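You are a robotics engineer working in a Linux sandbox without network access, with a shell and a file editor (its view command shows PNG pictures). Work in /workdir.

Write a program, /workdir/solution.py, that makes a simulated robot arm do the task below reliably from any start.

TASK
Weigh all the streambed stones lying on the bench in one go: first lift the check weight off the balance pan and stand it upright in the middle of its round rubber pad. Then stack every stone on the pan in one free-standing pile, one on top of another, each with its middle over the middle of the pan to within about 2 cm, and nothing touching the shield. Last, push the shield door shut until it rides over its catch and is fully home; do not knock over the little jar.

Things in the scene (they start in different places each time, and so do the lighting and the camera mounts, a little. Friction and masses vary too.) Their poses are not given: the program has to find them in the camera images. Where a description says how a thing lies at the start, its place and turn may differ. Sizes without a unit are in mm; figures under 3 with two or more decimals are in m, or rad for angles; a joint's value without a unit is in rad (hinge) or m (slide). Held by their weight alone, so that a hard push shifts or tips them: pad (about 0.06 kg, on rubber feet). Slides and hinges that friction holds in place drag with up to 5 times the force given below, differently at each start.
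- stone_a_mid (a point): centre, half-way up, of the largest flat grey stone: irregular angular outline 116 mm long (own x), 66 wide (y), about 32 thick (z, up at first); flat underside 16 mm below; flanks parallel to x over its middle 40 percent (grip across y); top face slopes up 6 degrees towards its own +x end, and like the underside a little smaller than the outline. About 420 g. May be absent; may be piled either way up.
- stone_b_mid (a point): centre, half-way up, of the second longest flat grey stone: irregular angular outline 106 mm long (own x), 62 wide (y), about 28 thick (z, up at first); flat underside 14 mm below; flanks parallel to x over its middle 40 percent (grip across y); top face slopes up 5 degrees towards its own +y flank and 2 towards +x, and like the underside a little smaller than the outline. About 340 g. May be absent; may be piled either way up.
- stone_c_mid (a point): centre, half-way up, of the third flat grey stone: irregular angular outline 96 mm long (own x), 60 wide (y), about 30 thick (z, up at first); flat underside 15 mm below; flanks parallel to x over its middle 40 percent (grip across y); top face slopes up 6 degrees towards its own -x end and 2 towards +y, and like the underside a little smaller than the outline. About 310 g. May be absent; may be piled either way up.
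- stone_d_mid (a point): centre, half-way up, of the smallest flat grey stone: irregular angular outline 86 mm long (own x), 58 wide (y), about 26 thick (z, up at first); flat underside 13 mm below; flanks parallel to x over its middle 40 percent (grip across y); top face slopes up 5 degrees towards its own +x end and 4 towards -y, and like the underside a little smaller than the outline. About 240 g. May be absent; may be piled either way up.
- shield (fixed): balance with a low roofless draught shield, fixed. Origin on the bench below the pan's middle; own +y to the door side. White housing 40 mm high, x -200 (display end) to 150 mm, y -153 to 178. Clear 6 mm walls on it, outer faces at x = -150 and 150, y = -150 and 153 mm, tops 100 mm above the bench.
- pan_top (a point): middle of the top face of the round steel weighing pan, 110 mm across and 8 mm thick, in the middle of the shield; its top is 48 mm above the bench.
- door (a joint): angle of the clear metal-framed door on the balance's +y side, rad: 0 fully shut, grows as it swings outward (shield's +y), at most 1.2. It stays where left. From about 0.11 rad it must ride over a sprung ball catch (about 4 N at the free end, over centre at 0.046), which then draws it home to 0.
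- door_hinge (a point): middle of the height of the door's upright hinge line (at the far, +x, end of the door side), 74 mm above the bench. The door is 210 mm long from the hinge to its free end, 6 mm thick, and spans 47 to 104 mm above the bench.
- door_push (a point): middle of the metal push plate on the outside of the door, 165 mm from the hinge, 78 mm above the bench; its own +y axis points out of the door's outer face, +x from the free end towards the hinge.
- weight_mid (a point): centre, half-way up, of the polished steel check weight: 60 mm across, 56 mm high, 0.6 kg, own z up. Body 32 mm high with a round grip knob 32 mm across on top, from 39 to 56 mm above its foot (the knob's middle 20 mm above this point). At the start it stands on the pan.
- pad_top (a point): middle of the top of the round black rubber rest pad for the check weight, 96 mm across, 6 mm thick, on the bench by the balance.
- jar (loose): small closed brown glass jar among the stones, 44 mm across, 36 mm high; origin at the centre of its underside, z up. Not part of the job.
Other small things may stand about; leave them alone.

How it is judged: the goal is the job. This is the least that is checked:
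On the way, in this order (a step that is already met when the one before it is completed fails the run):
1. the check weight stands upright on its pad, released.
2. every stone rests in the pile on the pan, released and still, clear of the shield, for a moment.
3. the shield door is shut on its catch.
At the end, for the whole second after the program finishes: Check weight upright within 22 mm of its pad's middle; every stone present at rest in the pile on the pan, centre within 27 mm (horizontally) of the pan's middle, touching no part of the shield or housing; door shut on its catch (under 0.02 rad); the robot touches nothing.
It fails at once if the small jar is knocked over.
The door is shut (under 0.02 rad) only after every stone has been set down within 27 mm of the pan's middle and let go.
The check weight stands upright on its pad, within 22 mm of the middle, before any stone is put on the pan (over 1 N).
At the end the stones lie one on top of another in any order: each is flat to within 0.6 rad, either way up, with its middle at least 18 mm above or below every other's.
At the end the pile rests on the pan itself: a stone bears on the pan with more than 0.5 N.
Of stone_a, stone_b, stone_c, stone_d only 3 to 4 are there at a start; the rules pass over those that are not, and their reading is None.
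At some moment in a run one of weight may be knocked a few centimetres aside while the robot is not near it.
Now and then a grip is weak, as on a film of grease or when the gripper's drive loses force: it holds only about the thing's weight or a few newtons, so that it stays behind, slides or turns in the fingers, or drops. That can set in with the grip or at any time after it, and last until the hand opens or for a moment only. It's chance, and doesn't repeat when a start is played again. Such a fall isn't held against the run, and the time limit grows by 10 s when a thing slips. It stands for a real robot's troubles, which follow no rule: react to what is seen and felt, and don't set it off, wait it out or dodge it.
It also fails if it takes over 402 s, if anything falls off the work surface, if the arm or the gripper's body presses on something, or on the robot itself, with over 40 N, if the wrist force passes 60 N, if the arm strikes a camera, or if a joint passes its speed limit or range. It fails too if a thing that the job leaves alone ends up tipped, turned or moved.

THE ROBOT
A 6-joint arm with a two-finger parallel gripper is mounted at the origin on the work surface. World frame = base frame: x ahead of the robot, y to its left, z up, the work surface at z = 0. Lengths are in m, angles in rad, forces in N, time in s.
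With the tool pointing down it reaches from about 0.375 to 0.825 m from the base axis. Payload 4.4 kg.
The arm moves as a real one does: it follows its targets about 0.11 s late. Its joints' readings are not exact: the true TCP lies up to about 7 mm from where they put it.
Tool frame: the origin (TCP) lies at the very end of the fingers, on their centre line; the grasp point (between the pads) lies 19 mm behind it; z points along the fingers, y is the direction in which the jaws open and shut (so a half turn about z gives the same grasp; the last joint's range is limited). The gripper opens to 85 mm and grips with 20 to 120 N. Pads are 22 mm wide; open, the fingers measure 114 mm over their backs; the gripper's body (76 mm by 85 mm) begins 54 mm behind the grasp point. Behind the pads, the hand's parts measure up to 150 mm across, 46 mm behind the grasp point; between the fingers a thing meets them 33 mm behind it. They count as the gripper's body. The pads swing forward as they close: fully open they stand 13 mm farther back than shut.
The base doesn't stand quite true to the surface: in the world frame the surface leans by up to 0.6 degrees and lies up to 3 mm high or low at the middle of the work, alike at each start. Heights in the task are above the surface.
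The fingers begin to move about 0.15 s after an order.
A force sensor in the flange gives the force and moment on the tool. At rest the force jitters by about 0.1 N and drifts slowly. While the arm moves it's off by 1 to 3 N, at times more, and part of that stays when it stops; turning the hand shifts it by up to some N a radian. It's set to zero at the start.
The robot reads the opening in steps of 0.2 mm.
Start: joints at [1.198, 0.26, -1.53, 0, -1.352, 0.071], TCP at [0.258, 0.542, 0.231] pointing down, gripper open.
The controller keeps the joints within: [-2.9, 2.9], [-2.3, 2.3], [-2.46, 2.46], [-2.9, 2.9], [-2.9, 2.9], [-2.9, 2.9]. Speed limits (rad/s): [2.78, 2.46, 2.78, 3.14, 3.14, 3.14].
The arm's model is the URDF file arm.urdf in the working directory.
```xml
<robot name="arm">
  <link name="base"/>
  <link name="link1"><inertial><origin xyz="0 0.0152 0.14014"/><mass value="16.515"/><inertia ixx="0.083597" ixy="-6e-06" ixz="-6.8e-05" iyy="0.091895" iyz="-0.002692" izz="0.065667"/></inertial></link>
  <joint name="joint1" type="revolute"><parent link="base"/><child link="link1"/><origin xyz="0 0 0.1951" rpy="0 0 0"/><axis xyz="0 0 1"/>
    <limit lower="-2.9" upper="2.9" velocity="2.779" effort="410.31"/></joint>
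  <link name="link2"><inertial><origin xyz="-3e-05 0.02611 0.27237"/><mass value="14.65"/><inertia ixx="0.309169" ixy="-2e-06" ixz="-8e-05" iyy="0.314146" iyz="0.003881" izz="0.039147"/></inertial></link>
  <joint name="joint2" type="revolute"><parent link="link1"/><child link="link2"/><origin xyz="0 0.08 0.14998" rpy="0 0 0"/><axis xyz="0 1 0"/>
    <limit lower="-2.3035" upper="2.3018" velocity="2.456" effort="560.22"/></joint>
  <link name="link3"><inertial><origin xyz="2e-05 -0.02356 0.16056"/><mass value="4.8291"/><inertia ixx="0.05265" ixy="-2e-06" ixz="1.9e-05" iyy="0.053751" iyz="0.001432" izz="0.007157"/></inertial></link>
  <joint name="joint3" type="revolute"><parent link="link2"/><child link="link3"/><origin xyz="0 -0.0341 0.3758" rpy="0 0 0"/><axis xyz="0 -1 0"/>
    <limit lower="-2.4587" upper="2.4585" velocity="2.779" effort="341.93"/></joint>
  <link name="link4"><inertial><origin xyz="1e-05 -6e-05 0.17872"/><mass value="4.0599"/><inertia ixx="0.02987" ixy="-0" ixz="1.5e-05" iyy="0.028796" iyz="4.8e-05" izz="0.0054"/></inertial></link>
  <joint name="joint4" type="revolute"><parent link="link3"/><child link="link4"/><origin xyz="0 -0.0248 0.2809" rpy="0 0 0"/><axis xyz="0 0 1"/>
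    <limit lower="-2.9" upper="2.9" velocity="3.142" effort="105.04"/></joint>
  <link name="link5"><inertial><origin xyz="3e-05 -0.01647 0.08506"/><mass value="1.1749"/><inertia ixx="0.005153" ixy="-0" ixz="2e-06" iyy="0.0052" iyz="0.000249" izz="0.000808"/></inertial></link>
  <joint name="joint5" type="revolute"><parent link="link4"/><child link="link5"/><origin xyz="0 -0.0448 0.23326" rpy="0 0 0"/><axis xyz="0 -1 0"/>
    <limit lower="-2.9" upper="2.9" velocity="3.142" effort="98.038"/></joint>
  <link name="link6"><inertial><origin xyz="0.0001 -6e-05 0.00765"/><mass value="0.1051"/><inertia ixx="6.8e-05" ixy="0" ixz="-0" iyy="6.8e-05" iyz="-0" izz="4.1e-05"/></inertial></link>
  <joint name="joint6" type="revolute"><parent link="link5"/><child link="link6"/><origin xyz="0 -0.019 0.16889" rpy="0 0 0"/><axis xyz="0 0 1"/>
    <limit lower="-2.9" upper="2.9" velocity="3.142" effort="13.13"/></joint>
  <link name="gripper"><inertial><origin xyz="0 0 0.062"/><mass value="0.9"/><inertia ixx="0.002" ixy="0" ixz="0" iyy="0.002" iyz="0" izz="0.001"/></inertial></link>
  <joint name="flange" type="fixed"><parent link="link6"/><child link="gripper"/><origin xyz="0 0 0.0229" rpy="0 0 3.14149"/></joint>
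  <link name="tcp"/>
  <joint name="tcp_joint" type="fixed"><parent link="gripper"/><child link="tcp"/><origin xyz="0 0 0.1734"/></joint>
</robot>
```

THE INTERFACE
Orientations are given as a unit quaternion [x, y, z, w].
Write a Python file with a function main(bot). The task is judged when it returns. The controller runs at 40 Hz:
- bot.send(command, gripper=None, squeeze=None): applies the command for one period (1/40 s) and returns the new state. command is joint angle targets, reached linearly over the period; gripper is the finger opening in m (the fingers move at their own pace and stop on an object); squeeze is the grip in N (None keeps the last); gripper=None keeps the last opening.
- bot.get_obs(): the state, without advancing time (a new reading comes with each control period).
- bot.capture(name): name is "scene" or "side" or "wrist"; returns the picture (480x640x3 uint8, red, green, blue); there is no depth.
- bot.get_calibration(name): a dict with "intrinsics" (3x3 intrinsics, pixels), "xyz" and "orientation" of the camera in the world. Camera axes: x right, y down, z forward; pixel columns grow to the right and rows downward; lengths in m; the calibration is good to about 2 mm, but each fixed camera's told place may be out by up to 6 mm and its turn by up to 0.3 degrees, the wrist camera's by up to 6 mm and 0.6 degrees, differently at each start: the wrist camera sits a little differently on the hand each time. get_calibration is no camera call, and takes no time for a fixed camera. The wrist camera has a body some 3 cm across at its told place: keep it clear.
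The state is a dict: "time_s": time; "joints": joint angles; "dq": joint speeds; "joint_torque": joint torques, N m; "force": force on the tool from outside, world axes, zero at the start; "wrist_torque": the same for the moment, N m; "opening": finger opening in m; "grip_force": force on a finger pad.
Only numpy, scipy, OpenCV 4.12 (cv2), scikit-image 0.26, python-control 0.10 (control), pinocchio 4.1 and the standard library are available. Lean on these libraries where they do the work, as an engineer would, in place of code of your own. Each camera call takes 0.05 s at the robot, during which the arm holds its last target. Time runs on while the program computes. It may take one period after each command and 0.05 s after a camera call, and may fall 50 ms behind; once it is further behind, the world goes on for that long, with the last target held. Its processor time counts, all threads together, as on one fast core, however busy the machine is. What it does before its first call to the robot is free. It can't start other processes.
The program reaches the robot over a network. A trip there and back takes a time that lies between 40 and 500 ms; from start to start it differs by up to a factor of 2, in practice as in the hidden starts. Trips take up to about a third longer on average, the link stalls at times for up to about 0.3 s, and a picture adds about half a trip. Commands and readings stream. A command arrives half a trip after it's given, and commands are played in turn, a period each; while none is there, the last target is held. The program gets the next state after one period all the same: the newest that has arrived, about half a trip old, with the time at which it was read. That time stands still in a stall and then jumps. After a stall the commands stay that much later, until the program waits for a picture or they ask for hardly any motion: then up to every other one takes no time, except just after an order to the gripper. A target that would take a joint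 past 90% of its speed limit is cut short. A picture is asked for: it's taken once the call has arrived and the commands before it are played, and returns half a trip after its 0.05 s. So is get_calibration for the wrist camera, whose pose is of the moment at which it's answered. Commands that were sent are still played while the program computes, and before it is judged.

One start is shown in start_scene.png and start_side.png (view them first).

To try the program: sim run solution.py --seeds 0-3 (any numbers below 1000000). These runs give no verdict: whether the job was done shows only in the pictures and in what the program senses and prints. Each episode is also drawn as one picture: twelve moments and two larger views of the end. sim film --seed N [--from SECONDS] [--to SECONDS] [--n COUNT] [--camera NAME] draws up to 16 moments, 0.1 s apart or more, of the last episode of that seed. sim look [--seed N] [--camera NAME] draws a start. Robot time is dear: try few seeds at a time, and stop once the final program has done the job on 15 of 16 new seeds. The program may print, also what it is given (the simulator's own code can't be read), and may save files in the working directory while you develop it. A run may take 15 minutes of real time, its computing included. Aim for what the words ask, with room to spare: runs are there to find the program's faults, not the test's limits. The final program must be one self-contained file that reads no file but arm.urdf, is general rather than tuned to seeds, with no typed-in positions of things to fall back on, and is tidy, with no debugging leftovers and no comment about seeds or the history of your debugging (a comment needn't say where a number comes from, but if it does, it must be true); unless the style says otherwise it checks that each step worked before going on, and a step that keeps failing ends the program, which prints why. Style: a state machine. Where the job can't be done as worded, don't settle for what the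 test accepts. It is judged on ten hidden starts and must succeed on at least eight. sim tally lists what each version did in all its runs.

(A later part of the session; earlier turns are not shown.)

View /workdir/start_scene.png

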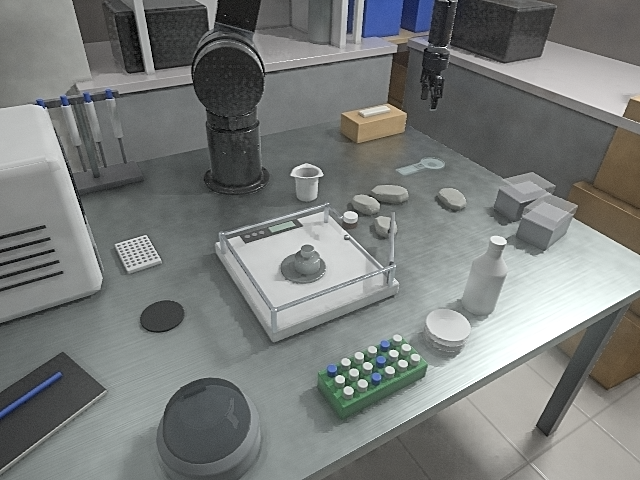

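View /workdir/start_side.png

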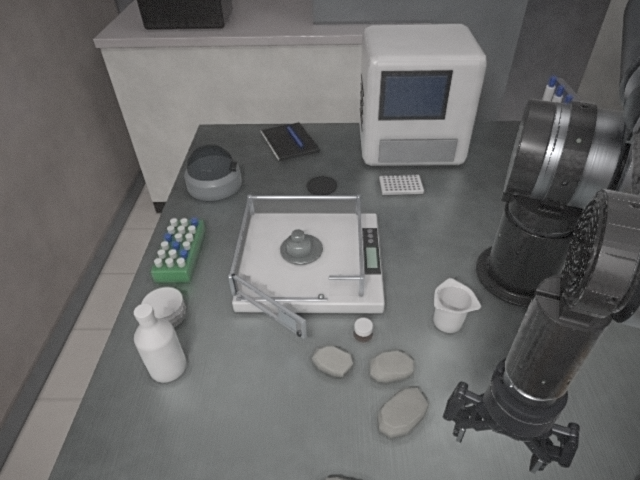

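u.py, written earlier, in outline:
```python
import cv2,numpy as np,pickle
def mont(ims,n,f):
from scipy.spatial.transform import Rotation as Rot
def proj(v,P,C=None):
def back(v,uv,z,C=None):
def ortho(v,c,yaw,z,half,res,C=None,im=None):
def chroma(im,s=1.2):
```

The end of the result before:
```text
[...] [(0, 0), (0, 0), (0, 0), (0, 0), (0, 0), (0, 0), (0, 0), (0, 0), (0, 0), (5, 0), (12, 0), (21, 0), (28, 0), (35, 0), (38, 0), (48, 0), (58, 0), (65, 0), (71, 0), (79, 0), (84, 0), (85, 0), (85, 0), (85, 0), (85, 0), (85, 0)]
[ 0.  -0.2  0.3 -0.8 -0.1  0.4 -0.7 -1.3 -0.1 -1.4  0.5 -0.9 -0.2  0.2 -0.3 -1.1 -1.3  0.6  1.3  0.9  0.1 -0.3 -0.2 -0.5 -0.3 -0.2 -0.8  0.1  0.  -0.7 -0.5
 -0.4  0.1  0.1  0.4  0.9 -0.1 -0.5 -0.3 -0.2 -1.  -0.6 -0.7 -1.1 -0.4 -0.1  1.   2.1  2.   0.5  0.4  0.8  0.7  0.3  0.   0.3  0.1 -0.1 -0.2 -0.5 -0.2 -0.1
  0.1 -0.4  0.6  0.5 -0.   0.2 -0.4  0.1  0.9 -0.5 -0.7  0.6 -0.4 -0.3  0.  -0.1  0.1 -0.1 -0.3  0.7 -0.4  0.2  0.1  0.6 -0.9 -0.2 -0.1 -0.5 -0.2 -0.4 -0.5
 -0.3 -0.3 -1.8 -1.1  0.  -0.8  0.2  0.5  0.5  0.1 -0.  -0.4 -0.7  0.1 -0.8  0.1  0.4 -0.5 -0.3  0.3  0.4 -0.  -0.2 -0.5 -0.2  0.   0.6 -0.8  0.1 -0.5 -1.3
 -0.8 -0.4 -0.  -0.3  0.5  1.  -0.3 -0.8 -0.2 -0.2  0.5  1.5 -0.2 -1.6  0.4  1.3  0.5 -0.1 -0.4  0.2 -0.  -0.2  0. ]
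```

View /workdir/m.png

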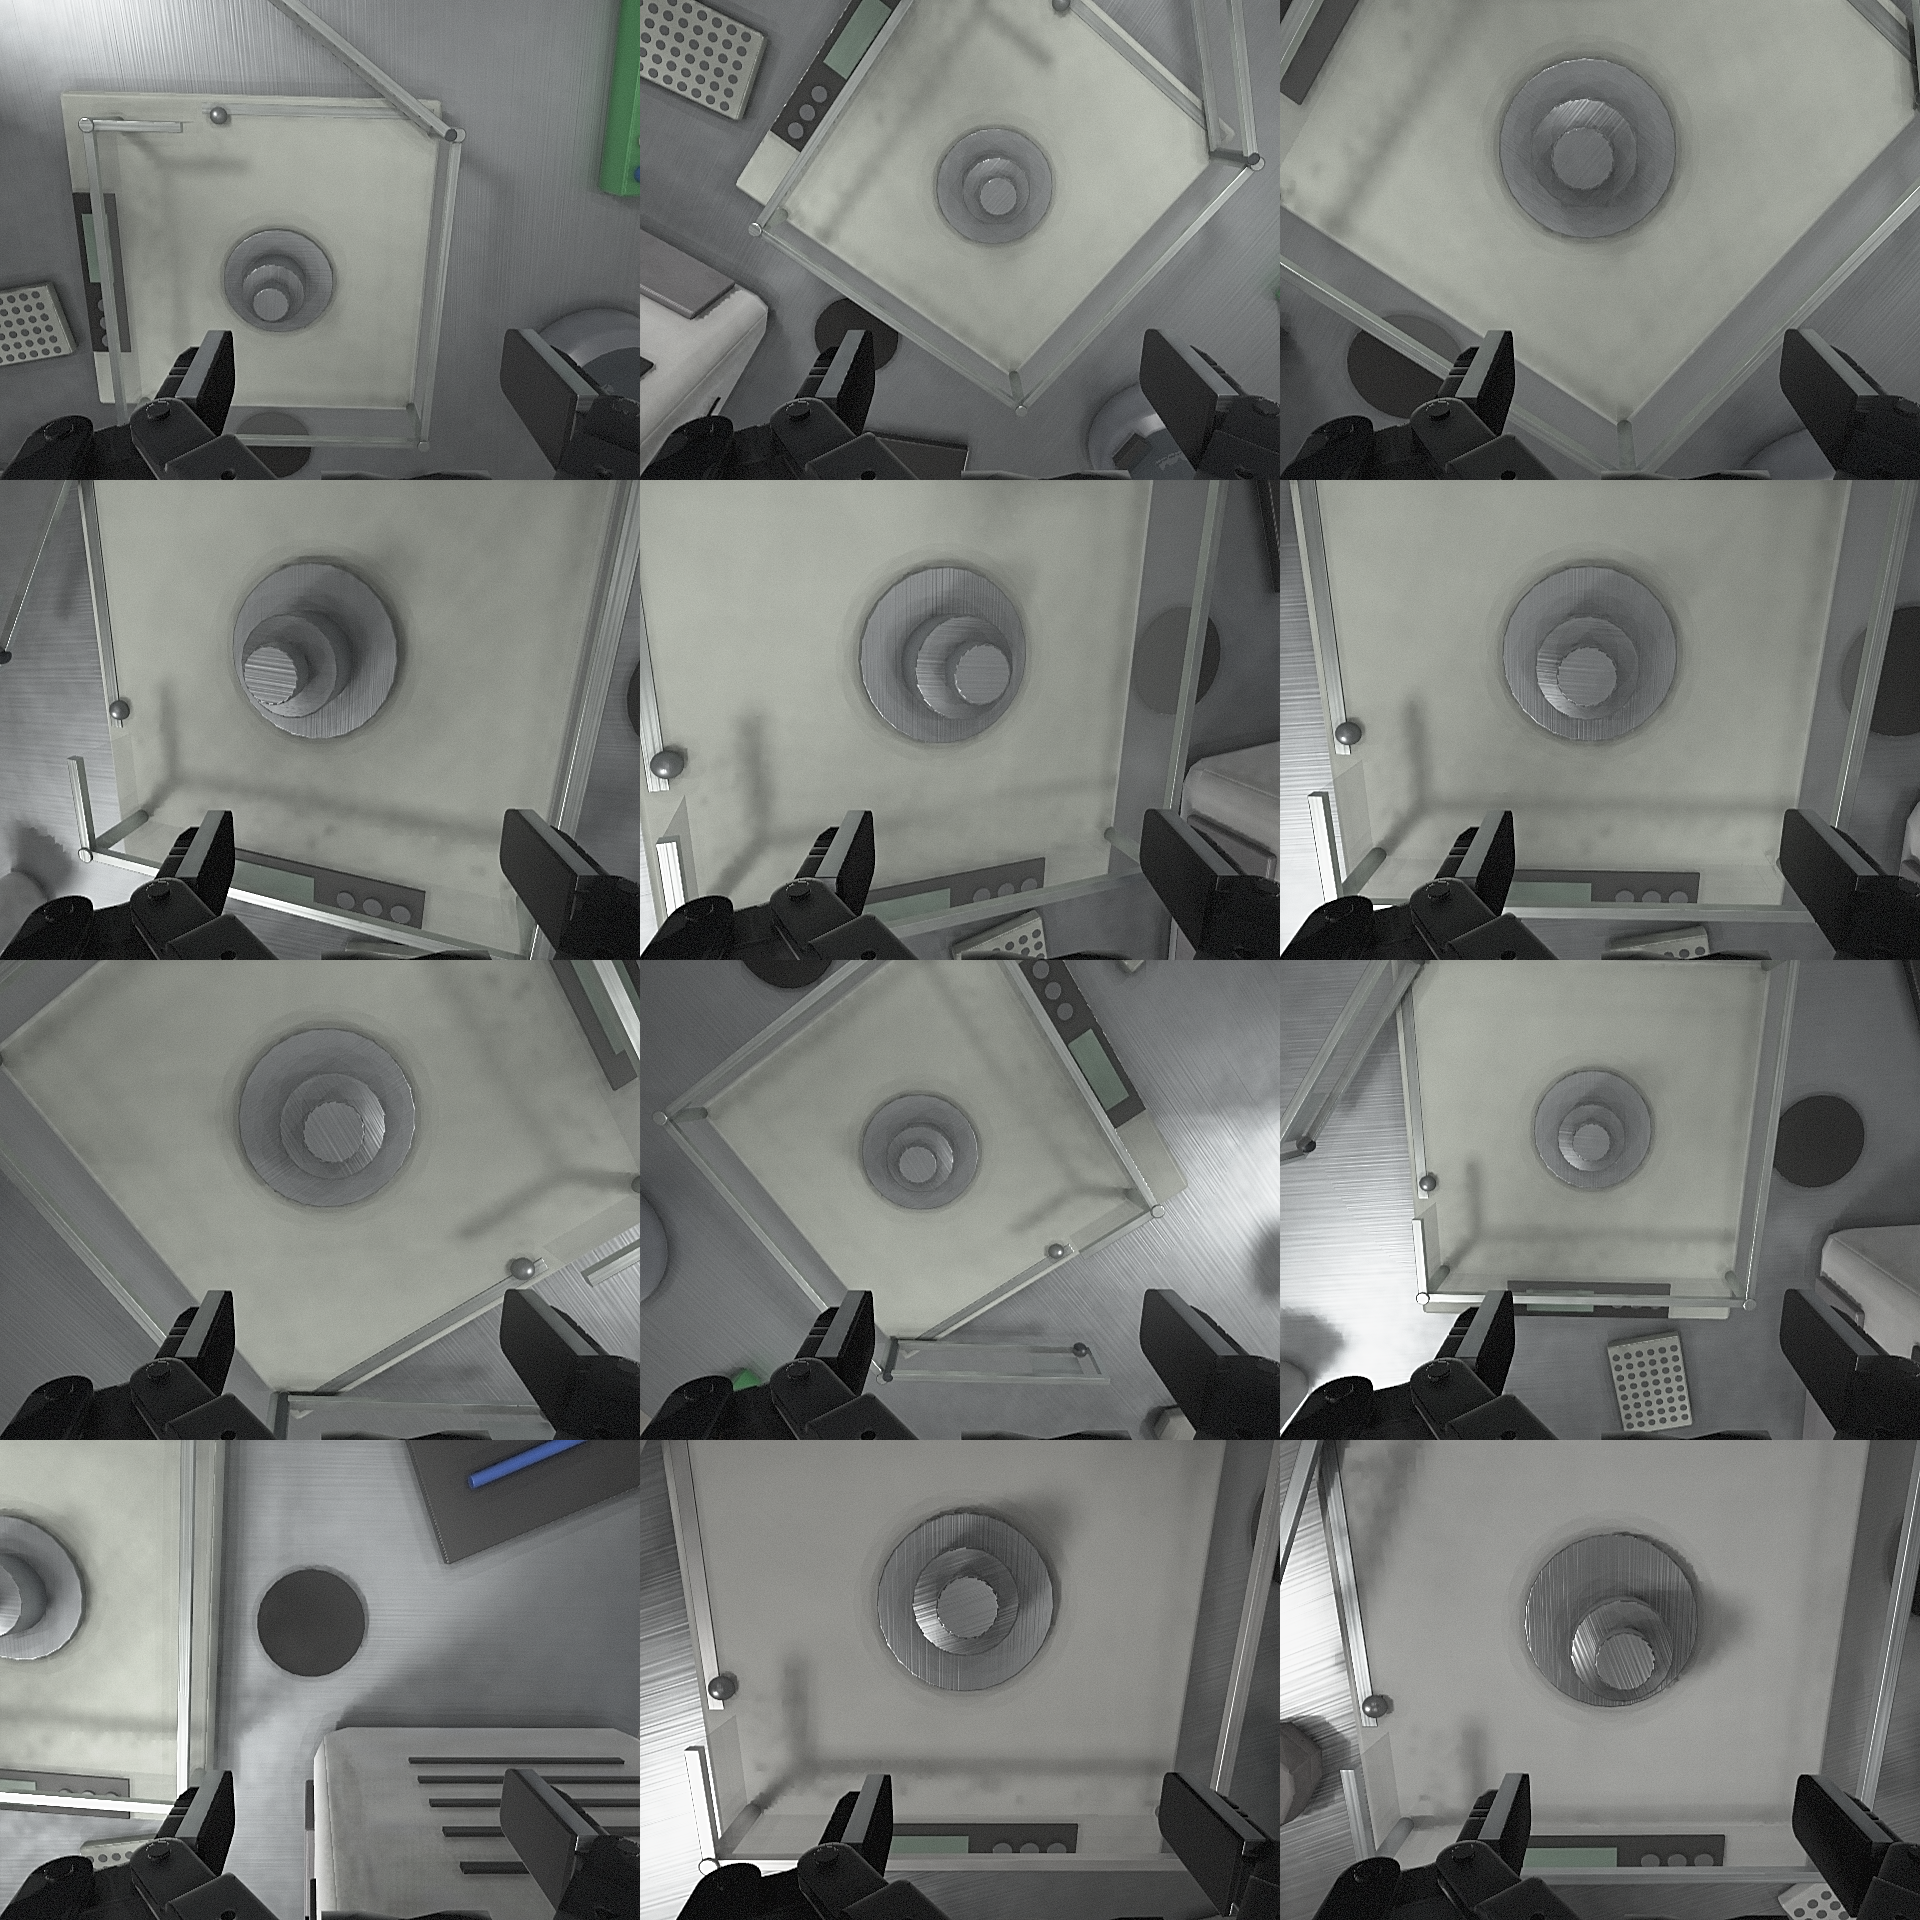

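```bash
cd /workdir; cat > src/b_arm.py <<'E'
# ---------------------------------------------------------------- the arm

MODEL = pin.buildModelFromUrdf("arm.urdf")
DATA = MODEL.createData()
TCP = MODEL.getFrameId("tcp")
POINT_DOWN = np.diag([1.0, -1.0, -1.0])
JOINT_RANGE = np.array([2.9, 2.3, 2.46, 2.9, 2.9, 2.9]) - 0.04
OPEN = 85 * MM


def forward(joints):
    pin.framesForwardKinematics(MODEL, DATA, joints)
    return DATA.oMf[TCP].homogeneous.copy()


def inverse(p, joints):
    """The joints near these that put the hand at a pose."""
    wanted = turn_of(p) @ POINT_DOWN
    for _ in range(25):
        tool = forward(joints)
        error = np.r_[p[:3] - tool[:3, 3], pin.log3(wanted @ tool[:3, :3].T)]
        if np.abs(error).max() < 1e-6:
            if np.all(np.abs(joints) < JOINT_RANGE):
                return joints
            break
        jacobian = pin.computeFrameJacobian(MODEL, DATA, joints, TCP, pin.LOCAL_WORLD_ALIGNED)
        joints = joints + np.linalg.solve(jacobian, error)
    raise StepFailed(f"the hand cannot reach {np.round(p, 3)}")
E
cat > t3.py <<'E'
from u import *
import time
for f in ('a_base','b_arm','c_coarse'):exec(open(f'src/{f}.py').read())
def segment(a,b,out,count):
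    return np.linspace(a,b,count),np.tile(out,(count,1)).astype(float)
def box_edges(box,z,n=14):
    x0,x1,y0,y1=box;e=.004
    parts=[segment([x0,y0+e,z],[x0,y1-e,z],[-1,0,0],n),segment([x1,y0+e,z],[x1,y1-e,z],[1,0,0],n),segment([x0+e,y0,z],[x1-e,y0,z],[0,-1,0],n//2),segment([x0+e,y1,z],[x1-e,y1,z],[0,1,0],n//2)]
    return [np.vstack(p) for p in zip(*parts)]
def find_edges(shot,points,outward,reach):
    px=shot.project(points);tang=shot.project(points+1e-3*np.cross(UP,outward))-px
    n=tang[:,::-1]*[1,-1]/np.linalg.norm(tang,axis=1,keepdims=True);n*=np.sign(np.sum(n*(shot.project(points+1e-3*outward)-px),1))[:,None]
    steps=np.arange(-reach,reach+.1,.25);line=px[:,None]+steps[:,None]*n[:,None]
    rise=np.sum(shot.sample(shot.slope,line)*n[:,None],-1)
    k=rise.argmax(1);i=np.arange(len(k))
    ok=shot.shows(line).all(1)&(rise[i,k]>.02)&(k>0)&(k<len(steps)-1)
    return ok,line[i,k],n
def calib(c,useoff=True,idx=range(3,12),free=False,show=False):
    S=[Shot(v['im'],v['K'],v['C'],v['q']) for v in [c['shots'][i] for i in idx]]
    M=c['M'];b0=c['b']
    sig=np.r_[[.004]*3,[.006]*3,[.02]*3,.1,.008,.008,[.003 if useoff else 1e-6]*4,[.005 if free else 1e-7]*5]
    def unpack(x):
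        x=x*sig;Mx=M@transform(pin.exp3(x[3:6]),x[:3]);off=np.r_[0,x[12:16],0]
        for s in S:s.camera=forward(s.joints+off)@Mx
        r=ring(PAN_RADIUS+x[16],PAN_TOP,72);e,o=box_edges(np.array([-.194,-.158,-.082,.082])+x[17:21],.0405)
        b=b0+x[6:12]
        return b,place(b,np.vstack([r,e])),np.vstack([ring(1,0,72),o])@turn_of(b).T,off
    x=np.zeros(len(sig))
    for reach in (24,10,4,3):
        b,P,O,_=unpack(x);obs=[]
        for s in S:
            ok,px,n=find_edges(s,P,O,reach);d=s.camera[:3,3]-P;ok[:72]&=(np.sum(d*O,1)/d[:,2])[:72]<.03;obs.append((ok,px[ok],n[ok]))
        def res(x):
            _,P,_,_=unpack(x);r=np.concatenate([np.sum((s.project(P[ok])-px)*n,1) for s,(ok,px,n) in zip(S,obs)])
            k=reach/5;return np.r_[np.sign(r)*np.sqrt(2*k*k*(np.sqrt(1+(r/k)**2)-1))/1.5,x]
        x=least_squares(res,x,max_nfev=12).x
    b,P,O,off=unpack(x);r=[np.sum((s.project(P[ok])-px)*n,1) for s,(ok,px,n) in zip(S,obs)]
    L=c['log'];f0=np.mean([l['force'][2] for l in L[c['n0']-10:c['n0']]]);l=[l for l in L[c['n0']:] if l['force'][2]-f0>2][0]
    t=own_frame(b,forward(l['joints']+off)[:3,3])
    print('mount',(x*sig)[:6]*1e3,'off',off[1:5]*1e3,'\n  b',b,'geo',(x*sig)[16:]*1e3,'touch err',round(t[2]*1e3-40,2),'med',np.round([np.median(np.abs(a)) for a in r],2))
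    return S,b
if __name__=='__main__':
  for c in Cc:
    calib(c,False);calib(c,True);t=time.time();S,b=calib(c,True,free=True);print(time.time()-t)
E
python t3.py
```

```text
mount [-3.4383 -6.4517  6.9285 -1.6946  7.7698 -2.2293] off [-0.  0. -0.  0.] 
  b [ 0.5035 -0.2431 -0.0073 -0.3309  0.0127  0.033 ] geo [-0. -0.  0. -0.  0.] touch err 4.48 med [1.68 0.72 1.15 1.1  0.48 1.2  1.25 0.94 0.71]
mount [-3.3757 -8.1647 10.7343 -3.0493  7.8471 -0.3947] off [-0.8016 -2.822  -2.4315  5.9805] 
  b [ 0.505  -0.2454 -0.0116 -0.3336  0.011   0.0264] geo [-0. -0. -0. -0.  0.] touch err 8.17 med [1.37 0.6  1.24 1.01 0.46 1.   1.21 0.96 0.84]
mount [-3.0738 -5.4302 -4.8454 -1.962   5.7385  0.3102] off [-0.6313  1.0797 -3.4652  4.6161] 
  b [ 0.5079 -0.2472 -0.0108 -0.3214 -0.0015 -0.0039] geo [ 2.9714 -8.4776 -8.1545 -5.3584  7.5587] touch err 9.96 med [1.03 0.68 1.   1.27 0.36 0.95 0.9  0.63 0.8 ]
0.43811893463134766
mount [ 2.0823 -5.2997  5.7432 -0.4254  3.8773  0.9255] off [-0. -0. -0. -0.] 
  b [ 0.4823 -0.2465 -0.0072 -0.112   0.0027  0.0186] geo [-0. -0.  0. -0.  0.] touch err 4.62 med [1.02 0.56 0.71 1.7  0.48 0.99 0.79 0.67 0.86]
mount [ 1.7474 -5.2844  6.0739  0.0677  4.6601  1.9052] off [-1.8545  1.3383 -1.212   0.4066] 
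  b [ 0.4841 -0.2478 -0.0063 -0.1145  0.0016  0.0121] geo [-0. -0.  0.  0. -0.] touch err 5.42 med [1.17 0.7  0.83 2.38 0.52 0.98 0.75 0.49 0.74]
mount [ 1.8365 -2.3458 -8.6023  2.9472  3.7927  3.5101] off [-1.6813  2.9736 -3.139   3.2842] 
  b [ 0.4871 -0.25   -0.0088 -0.0993 -0.003  -0.0113] geo [  3.2548  -9.3083 -10.0015  -6.5847   6.9181] touch err 9.18 med [1.39 0.8  1.36 1.3  0.48 1.02 0.61 0.77 0.87]
0.43864941596984863
mount [-3.6118 -6.3028  1.2148 -1.9306  3.4067 -4.713 ] off [-0.  0. -0.  0.] 
  b [ 0.5027 -0.2318 -0.006  -0.3855  0.01    0.0163] geo [-0. -0.  0. -0.  0.] touch err 3.63 med [1.47 0.67 1.01 1.15 1.28 1.12 0.9  0.92 0.58]
mount [-3.6994 -7.247   3.4783 -2.3774  3.6227 -4.9427] off [-1.4224  0.4108 -2.1066  2.9875] 
  b [ 0.5049 -0.2338 -0.0075 -0.3848  0.0079  0.0093] geo [-0. -0.  0. -0.  0.] touch err 6.17 med [1.26 0.6  0.98 0.86 1.07 1.25 0.86 0.96 0.53]
mount [-3.4442 -5.5171 -1.7818  0.3251  3.0534 -6.6252] off [-1.0178  1.8499 -2.269   0.8685] 
  b [ 0.5051 -0.2342 -0.0079 -0.3634  0.0002 -0.0071] geo [ 1.0497 -5.6333 -6.5164 -3.9004  5.5818] touch err 7.27 med [1.08 0.75 0.86 1.13 0.99 0.97 1.06 0.82 0.58]
0.4183638095855713
mount [-1.1882 -0.4615  0.8918  1.191   4.4369 -4.1713] off [-0.  0. -0.  0.] 
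  b [ 0.5931 -0.0937 -0.001   0.1414  0.0095  0.0138] geo [-0. -0.  0. -0.  0.] touch err -1.14 med [0.81 0.96 0.99 1.09 0.51 0.99 0.78 1.02 0.94]
mount [-1.3208 -1.8109  3.7061 -0.0896  4.9159 -4.8879] off [-0.5261  0.6544  0.2371  4.1466] 
  b [ 0.596  -0.0937 -0.0033  0.1404  0.0118  0.0103] geo [-0. -0.  0. -0.  0.] touch err 1.63 med [1.   1.14 0.98 1.2  0.56 1.01 0.91 0.95 0.88]
mount [-1.5105 -0.0436 -5.8841 -0.2038  4.911  -3.3338] off [0.4368 1.6652 1.173  2.5751] 
  b [ 0.5963 -0.0932 -0.0028  0.16    0.0106 -0.0109] geo [ 1.6378 -4.9981 -3.7889 -4.4307  7.0977] touch err 1.68 med [0.5  0.95 0.86 1.13 0.4  0.82 0.88 0.62 1.02]
0.41570043563842773
```

```bash
cd /workdir; cat > t4.py <<'E'
from t3 import *
import t3
class DS(Shot):
    k=0;fs=1;dc=np.zeros(2)
    def project(self, points):
        l=(points - self.camera[:3, 3]) @ self.camera[:3, :3];f=l[...,:2]/l[...,2:]
        return f*(1+self.k*(f*f).sum(-1,keepdims=True))*self.focal*self.fs+self.centre+self.dc
def calib(c,k=1,f=1,pv=1,g=1,idx=range(3,12)):
    S=[DS(v['im'],v['K'],v['C'],v['q']) for v in [c['shots'][i] for i in idx]]
    M=c['M'];b0=c['b']
    sig=np.r_[[.004]*3,[.006]*3,[.02]*3,.1,.006,.006,[.003]*4,[.005*g]*5,.1*k,.02*f,[.001*pv]*5*len(S)]
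    def unpack(x):
        x=x*sig;Mx=M@transform(pin.exp3(x[3:6]),x[:3]);off=np.r_[0,x[12:16],0]
        for i,s in enumerate(S):s.camera=forward(s.joints+off+np.r_[x[23+5*i:28+5*i],0])@Mx;s.k=x[21];s.fs=1+x[22]
        r=ring(PAN_RADIUS+x[16],PAN_TOP,72);e,o=box_edges(np.array([-.194,-.158,-.082,.082])+x[17:21],.0405)
        b=b0+x[6:12]
        return b,place(b,np.vstack([r,e])),np.vstack([ring(1,0,72),o])@turn_of(b).T,off
    x=np.zeros(len(sig))
    for reach in (24,10,4,3):
        b,P,O,_=unpack(x);obs=[]
        for s in S:
            ok,px,n=find_edges(s,P,O,reach);d=s.camera[:3,3]-P;ok[:72]&=(np.sum(d*O,1)/d[:,2])[:72]<.03;obs.append((ok,px[ok],n[ok]))
        def res(x):
            _,P,_,_=unpack(x);r=np.concatenate([np.sum((s.project(P[ok])-px)*n,1) for s,(ok,px,n) in zip(S,obs)])
            k=reach/5;return np.r_[np.sign(r)*np.sqrt(2*k*k*(np.sqrt(1+(r/k)**2)-1))/1.5,x]
        x=least_squares(res,x,max_nfev=12).x
    b,P,O,off=unpack(x);r=[np.sum((s.project(P[ok])-px)*n,1) for s,(ok,px,n) in zip(S,obs)]
    L=c['log'];f0=np.mean([l['force'][2] for l in L[c['n0']-10:c['n0']]]);l=[l for l in L[c['n0']:] if l['force'][2]-f0>2][0]
    t=own_frame(b,forward(l['joints']+off)[:3,3])
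    print('mount',((x*sig)[:6]*1e3).round(1),'off',(off[1:5]*1e3).round(1),'b',b,'\n   geo',((x*sig)[16:23]*1e3).round(1),'touch err',round(t[2]*1e3-40,2),'med',np.round([np.median(np.abs(a)) for a in r],2))
    if pv:print(((x*sig)[23:]*1e3).reshape(-1,5).T.round(1))
    ims=[]
    for s,(ok,px,n) in zip(S,obs):
        im=cv2.resize(s.image[:330],None,fx=1.25,fy=1.25)
        for p in s.project(P):cv2.circle(im,tuple(np.round((p+.5)*1.25-.5).astype(int)),1,(255,0,0),-1)
        for p in px:im[int(round((p[1]+.5)*1.25-.5)),int(round((p[0]+.5)*1.25-.5))]=(0,255,0)
        ims.append(im)
    return S,b,ims
if __name__=='__main__':
  for c in Cc:
    calib(c,1,0,0);calib(c,1,1,0);S,b,ims=calib(c,1,0,1);print()
  mont(ims,3,'m.png')
E
python t4.py
```

View /workdir/m.png

```text
mount [-3.  -5.5  3.7  1.1  6.4 -1.7] off [-1.5  1.  -4.1  4.8] b [ 0.5077 -0.2475 -0.011  -0.3153  0.0035  0.0069] 
   geo [  1.9  -8.3  -8.4  -3.    5.1 -65.1   0. ] touch err 10.18 med [1.42 0.47 0.97 0.99 0.39 0.97 0.85 0.81 0.91]
mount [-3.2 -5.9  1.   3.   7.1 -2.8] off [-1.6  1.6 -3.2  6.3] b [ 0.509  -0.2473 -0.0118 -0.3134  0.0036  0.0072] 
   geo [  1.1  -5.2  -6.1  -1.6   4.9 -66.2  25.9] touch err 11.28 med [0.75 0.59 1.01 1.12 0.33 0.94 0.74 0.86 0.89]
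mount [-3.9 -4.4  4.1  4.6  8.  -0.3] off [-1.7  1.1 -3.   3.5] b [ 0.5073 -0.2469 -0.0119 -0.3146  0.0037  0.0055] 
   geo [  1.9  -8.2  -8.2  -3.    6.1 -55.5  -0. ] touch err 11.2 med [1.15 0.31 0.94 1.19 0.31 0.9  0.68 0.76 0.85]
[[ 0.3 -0.4  0.   0.5  0.3 -0.4 -0.2  0.2 -0.2]
 [-0.1 -0.3 -0.2 -0.1 -0.1  0.   0.3  0.2  0.2]
 [ 0.8  0.3 -0.  -0.6  0.2  0.2 -0.5  0.  -0.3]
 [ 0.6 -0.7  0.3  0.3  0.1 -0.3 -0.2 -0.2 -0.3]
 [ 1.3 -0.  -0.2 -0.9  0.1  0.2 -0.3  0.4 -0.2]]

mount [ 0.9 -3.   1.4  5.   6.6  2.8] off [-2.7  4.5 -2.8  2.6] b [ 0.4877 -0.2501 -0.0085 -0.0993  0.0005  0.0028] 
   geo [  2.1  -9.1 -10.   -4.7   4.7 -74.9   0. ] touch err 9.54 med [1.06 0.44 1.12 1.53 0.43 1.19 0.66 0.44 0.79]
mount [ 0.9 -3.4 -3.3  6.8  5.8  5.5] off [-2.3  3.7 -0.8  4.1] b [ 0.4881 -0.2493 -0.0102 -0.1016 -0.0017  0.0002] 
   geo [  1.3  -5.4  -7.   -3.5   4.2 -67.8  31.9] touch err 10.88 med [0.36 0.51 1.07 1.79 0.48 0.82 0.55 0.48 0.9 ]
mount [ 0.4 -2.3  0.8  6.9  8.3  3.5] off [-2.7  3.7 -2.1  3.7] b [ 0.4879 -0.2498 -0.0092 -0.0964  0.001   0.0053] 
   geo [  2.3  -9.7 -10.6  -4.1   5.9 -77.6   0. ] touch err 9.83 med [0.79 0.46 0.75 1.05 0.45 0.64 0.46 0.48 0.71]
[[ 0.3 -0.5  0.1 -0.6 -0.1  0.3 -0.1  0.5  0.1]
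 [ 0.2  0.1 -0.7  0.5 -0.2 -0.5 -0.1  0.1  0.3]
 [-0.1 -0.1  0.6 -1.1  0.3  1.   0.2 -0.1 -0.2]
 [ 0.7 -0.6  0.2 -0.8 -0.2  0.2 -0.2  0.2  0.1]
 [ 0.4 -0.1  0.1 -0.9  0.   0.7 -0.   0.1  0.2]]

mount [-3.3 -5.2  3.7  2.4  3.  -9.6] off [-1.6  1.6 -2.3  0.8] b [ 0.5048 -0.2338 -0.0077 -0.3459  0.0067  0.0008] 
   geo [  0.5  -7.2  -8.   -1.1   6.9 -82.4   0. ] touch err 6.95 med [0.52 0.44 0.99 1.05 1.02 0.92 0.75 0.72 0.51]
mount [-3.3 -6.1 -0.4  2.2  2.1 -5.5] off [-1.8  2.9 -0.6  2.2] b [ 0.5068 -0.2335 -0.0088 -0.3502  0.0052 -0.0016] 
   geo [  0.   -4.2  -5.7  -0.6   6.8 -74.3  25.9] touch err 8.7 med [0.46 0.42 0.99 1.18 0.97 0.96 0.77 0.76 0.64]
mount [-2.8 -4.3  1.2  2.9  0.6 -4.9] off [-1.1  0.8 -1.2  1.5] b [ 0.5045 -0.2333 -0.0073 -0.3534  0.0059  0.0001] 
   geo [  0.7  -7.7  -8.5  -2.1   7.1 -78.3  -0. ] touch err 5.88 med [0.6  0.35 0.99 1.19 0.82 0.93 0.85 0.71 0.73]
[[ 0.2  0.  -0.6  0.1  0.2 -0.6  0.   0.5  0.2]
 [-0.1 -0.2 -0.5 -0.  -0.3 -0.3  0.3  0.7  0.4]
 [ 0.7  0.   0.  -0.2  0.5  0.3 -0.2 -0.6 -0.5]
 [ 0.3 -0.3 -0.3  0.1 -0.1 -0.6  0.1  0.3  0.3]
 [ 1.1 -0.4 -0.6 -0.3  0.3  0.1  0.1  0.1 -0.2]]

mount [-1.   0.1  0.8  2.5  3.7 -5.2] off [-0.3  2.2  0.6  2.5] b [ 0.5965 -0.0939 -0.003   0.1637  0.0055 -0.0006] 
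   geo [  1.   -6.1  -7.1  -2.5   5.8 -73.5   0. ] touch err 2.75 med [0.7  0.62 0.81 0.87 0.39 0.9  0.96 0.64 0.94]
mount [-1.2 -0.4 -2.5  5.1  4.  -3.8] off [-0.4  2.5  1.1  4.7] b [ 0.5979 -0.0937 -0.0045  0.1647  0.005   0.0002] 
   geo [  0.2  -2.6  -4.1  -1.1   5.  -70.2  32.3] touch err 4.45 med [0.66 0.67 0.89 0.79 0.36 0.93 0.98 0.81 1.06]
mount [-0.5 -0.   1.1  1.5  2.  -1.3] off [-0.4  1.3  0.3  3. ] b [ 0.5961 -0.0942 -0.0025  0.1574  0.0049  0.0006] 
   geo [  0.9  -5.4  -6.8  -3.    5.6 -79.6  -0. ] touch err 1.97 med [0.59 0.72 0.83 1.08 0.35 1.12 0.74 0.56 0.72]
[[ 0.6  0.1 -0.2 -0.  -0.1  0.2 -0.5  0.5 -0.5]
 [ 0.   0.3  0.6 -0.  -0.6 -0.4 -0.2  0.3  0.1]
 [ 0.1 -0.3 -0.3  0.1  0.   0.1  0.4  0.   0. ]
 [ 0.9 -0.   0.2 -0.  -0.2  0.1 -0.6  0.2 -0.5]
 [ 0.2 -0.1  0.2  0.2 -0.7 -0.3  0.2  0.5  0.1]]
```

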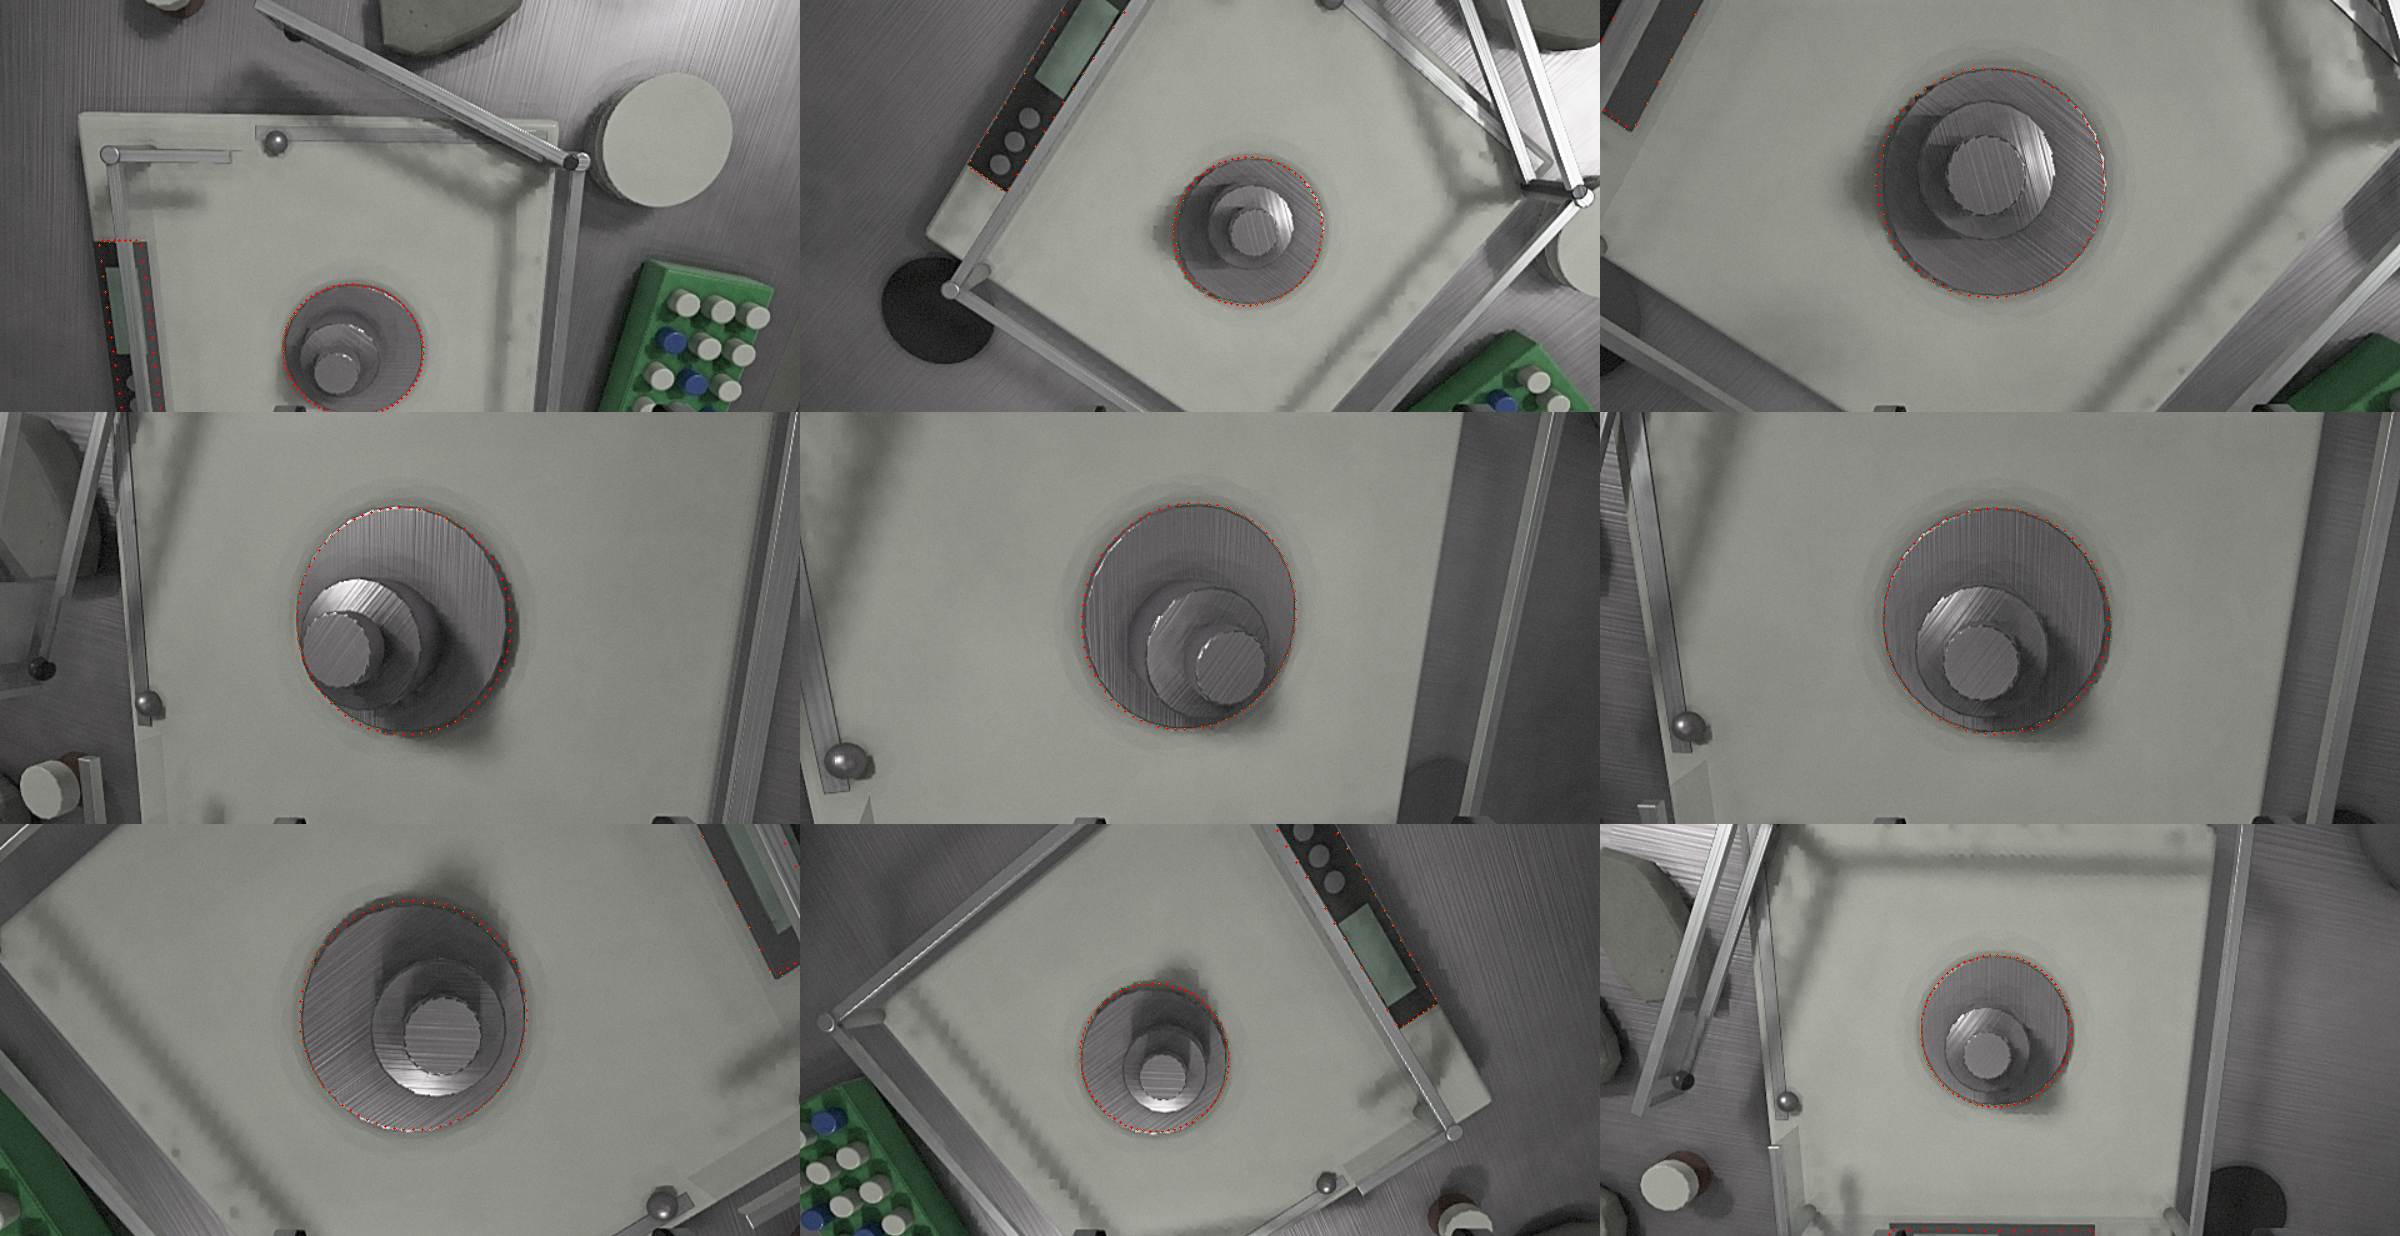

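```bash
cd /workdir; cat > t5.py <<'E'
from u import *
import sys
from scipy.sparse import lil_matrix
for f in ('a_base','b_arm'):exec(open(f'src/{f}.py').read())
for c in Cc:
    L=c['log'];f0=np.mean([l['force'][2] for l in L[c['n0']-10:c['n0']]]);print([l for l in L[c['n0']:] if l['force'][2]-f0>2][0]['T'][:3,3])
def rim(v,b,mode,N=48):
    s=Shot(v['im'],v['K'],v['C']);k=b['k'];c=k.mean(0);ang=np.arange(N)*2*np.pi/N;d=np.c_[np.cos(ang),np.sin(ang)]
    ka=np.arctan2(*(k-c).T[::-1]);r=np.interp(ang,ka,np.linalg.norm(k-c,axis=1),period=2*np.pi)
    st=np.arange(-7,7.1,.25);P=c+d[:,None]*(r[:,None]+st)[...,None]
    if mode==0:T=s.tint
    else:
        l=np.log(v['im'].astype(np.float32)+2);T=cv2.GaussianBlur(np.dstack([(l[...,0]-l[...,2])/2**.5,(l[...,0]+l[...,2]-2*l[...,1])/6**.5]),(0,0),1.2)
    t=s.sample(T,P);i=np.median(t[:,:8],(0,1));o=np.median(t[:,-8:],(0,1));w=(t-o)@(i-o)/((i-o)@(i-o))
    if mode==2:
        w=w*np.exp(s.sample(s.light,P));w/=np.exp(s.sample(s.light,P))[:,8:18].mean(1,keepdims=True)
    j=np.cumsum(np.clip(w,0,1)-.5,1).argmax(1);return P[np.arange(N),j]+d*.125
obs=[];stones=[]
for s in range(6):
    B=[(b,i) for i in range(2,11) for b in blobs(D[s][i])];B.sort(key=lambda x:x[0]['off']);S=[]
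    for b,i in B:
        m=[j for j in S if np.linalg.norm(b['c']-stones[j]['c'])<.04]
        if not m:S.append(len(stones));stones.append(dict(b,s=s,t=int(np.argmin(np.abs(np.array([.116,.105,.095,.085])-b['L'])))));m=S[-1:]
        hull=cv2.contourArea(cv2.convexHull(b['k']))
        if cv2.contourArea(b['k'])>.955*hull:obs.append(dict(st=m[0],s=s,i=i,px=[rim(D[s][i],b,k) for k in range(3)]))
print(len(stones),len(obs))
# initial outlines, radial profile alignment
def prof(st,flip):
    v=[o for o in obs if stones[o['st']] is st][0];P=back(D[v['s']][v['i']],v['px'][1],.016)[:,:2]-st['c'];a=np.arctan2(P[:,1],P[:,0])-st['a']-flip*np.pi
    return np.interp(np.arange(90)*2*np.pi/90,a,np.linalg.norm(P,axis=1),period=2*np.pi)
for t in range(4):
    G=[x for x in stones if x['t']==t];ref=prof(G[0],0)
    for g in G:
        e=[np.std(prof(g,f)-ref)*1e3 for f in (0,1)];g['flip']=int(np.argmin(e));print(t,g['s'],np.round(e,2),g['flip'])
pickle.dump((obs,stones),open('data/obs.pkl','wb'))
E
python t5.py
```

```text
[ 0.5152 -0.1436  0.038 ]
[ 0.4764 -0.1538  0.0378]
[ 0.5308 -0.1344  0.0382]
[ 0.5641 -0.0044  0.0391]
22 84
0 0 [0.   1.49] 0
0 2 [0.48 1.56] 0
0 3 [0.72 1.61] 0
0 4 [1.79 1.07] 1
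0 5 [0.65 1.58] 0
1 0 [0.   1.74] 0
1 1 [1.66 0.4 ] 1
1 2 [1.75 0.36] 1
1 3 [0.42 1.72] 0
1 4 [0.47 1.63] 0
2 0 [0.   1.47] 0
2 1 [1.04 1.69] 0
2 2 [1.56 0.93] 1
2 3 [0.43 1.39] 0
2 4 [0.25 1.43] 0
2 5 [1.6 0.7] 1
3 0 [0.   1.44] 0
3 1 [1.43 0.29] 1
3 2 [1.46 0.35] 1
3 3 [0.33 1.55] 0
3 4 [0.29 1.52] 0
3 5 [1.52 0.37] 1
```

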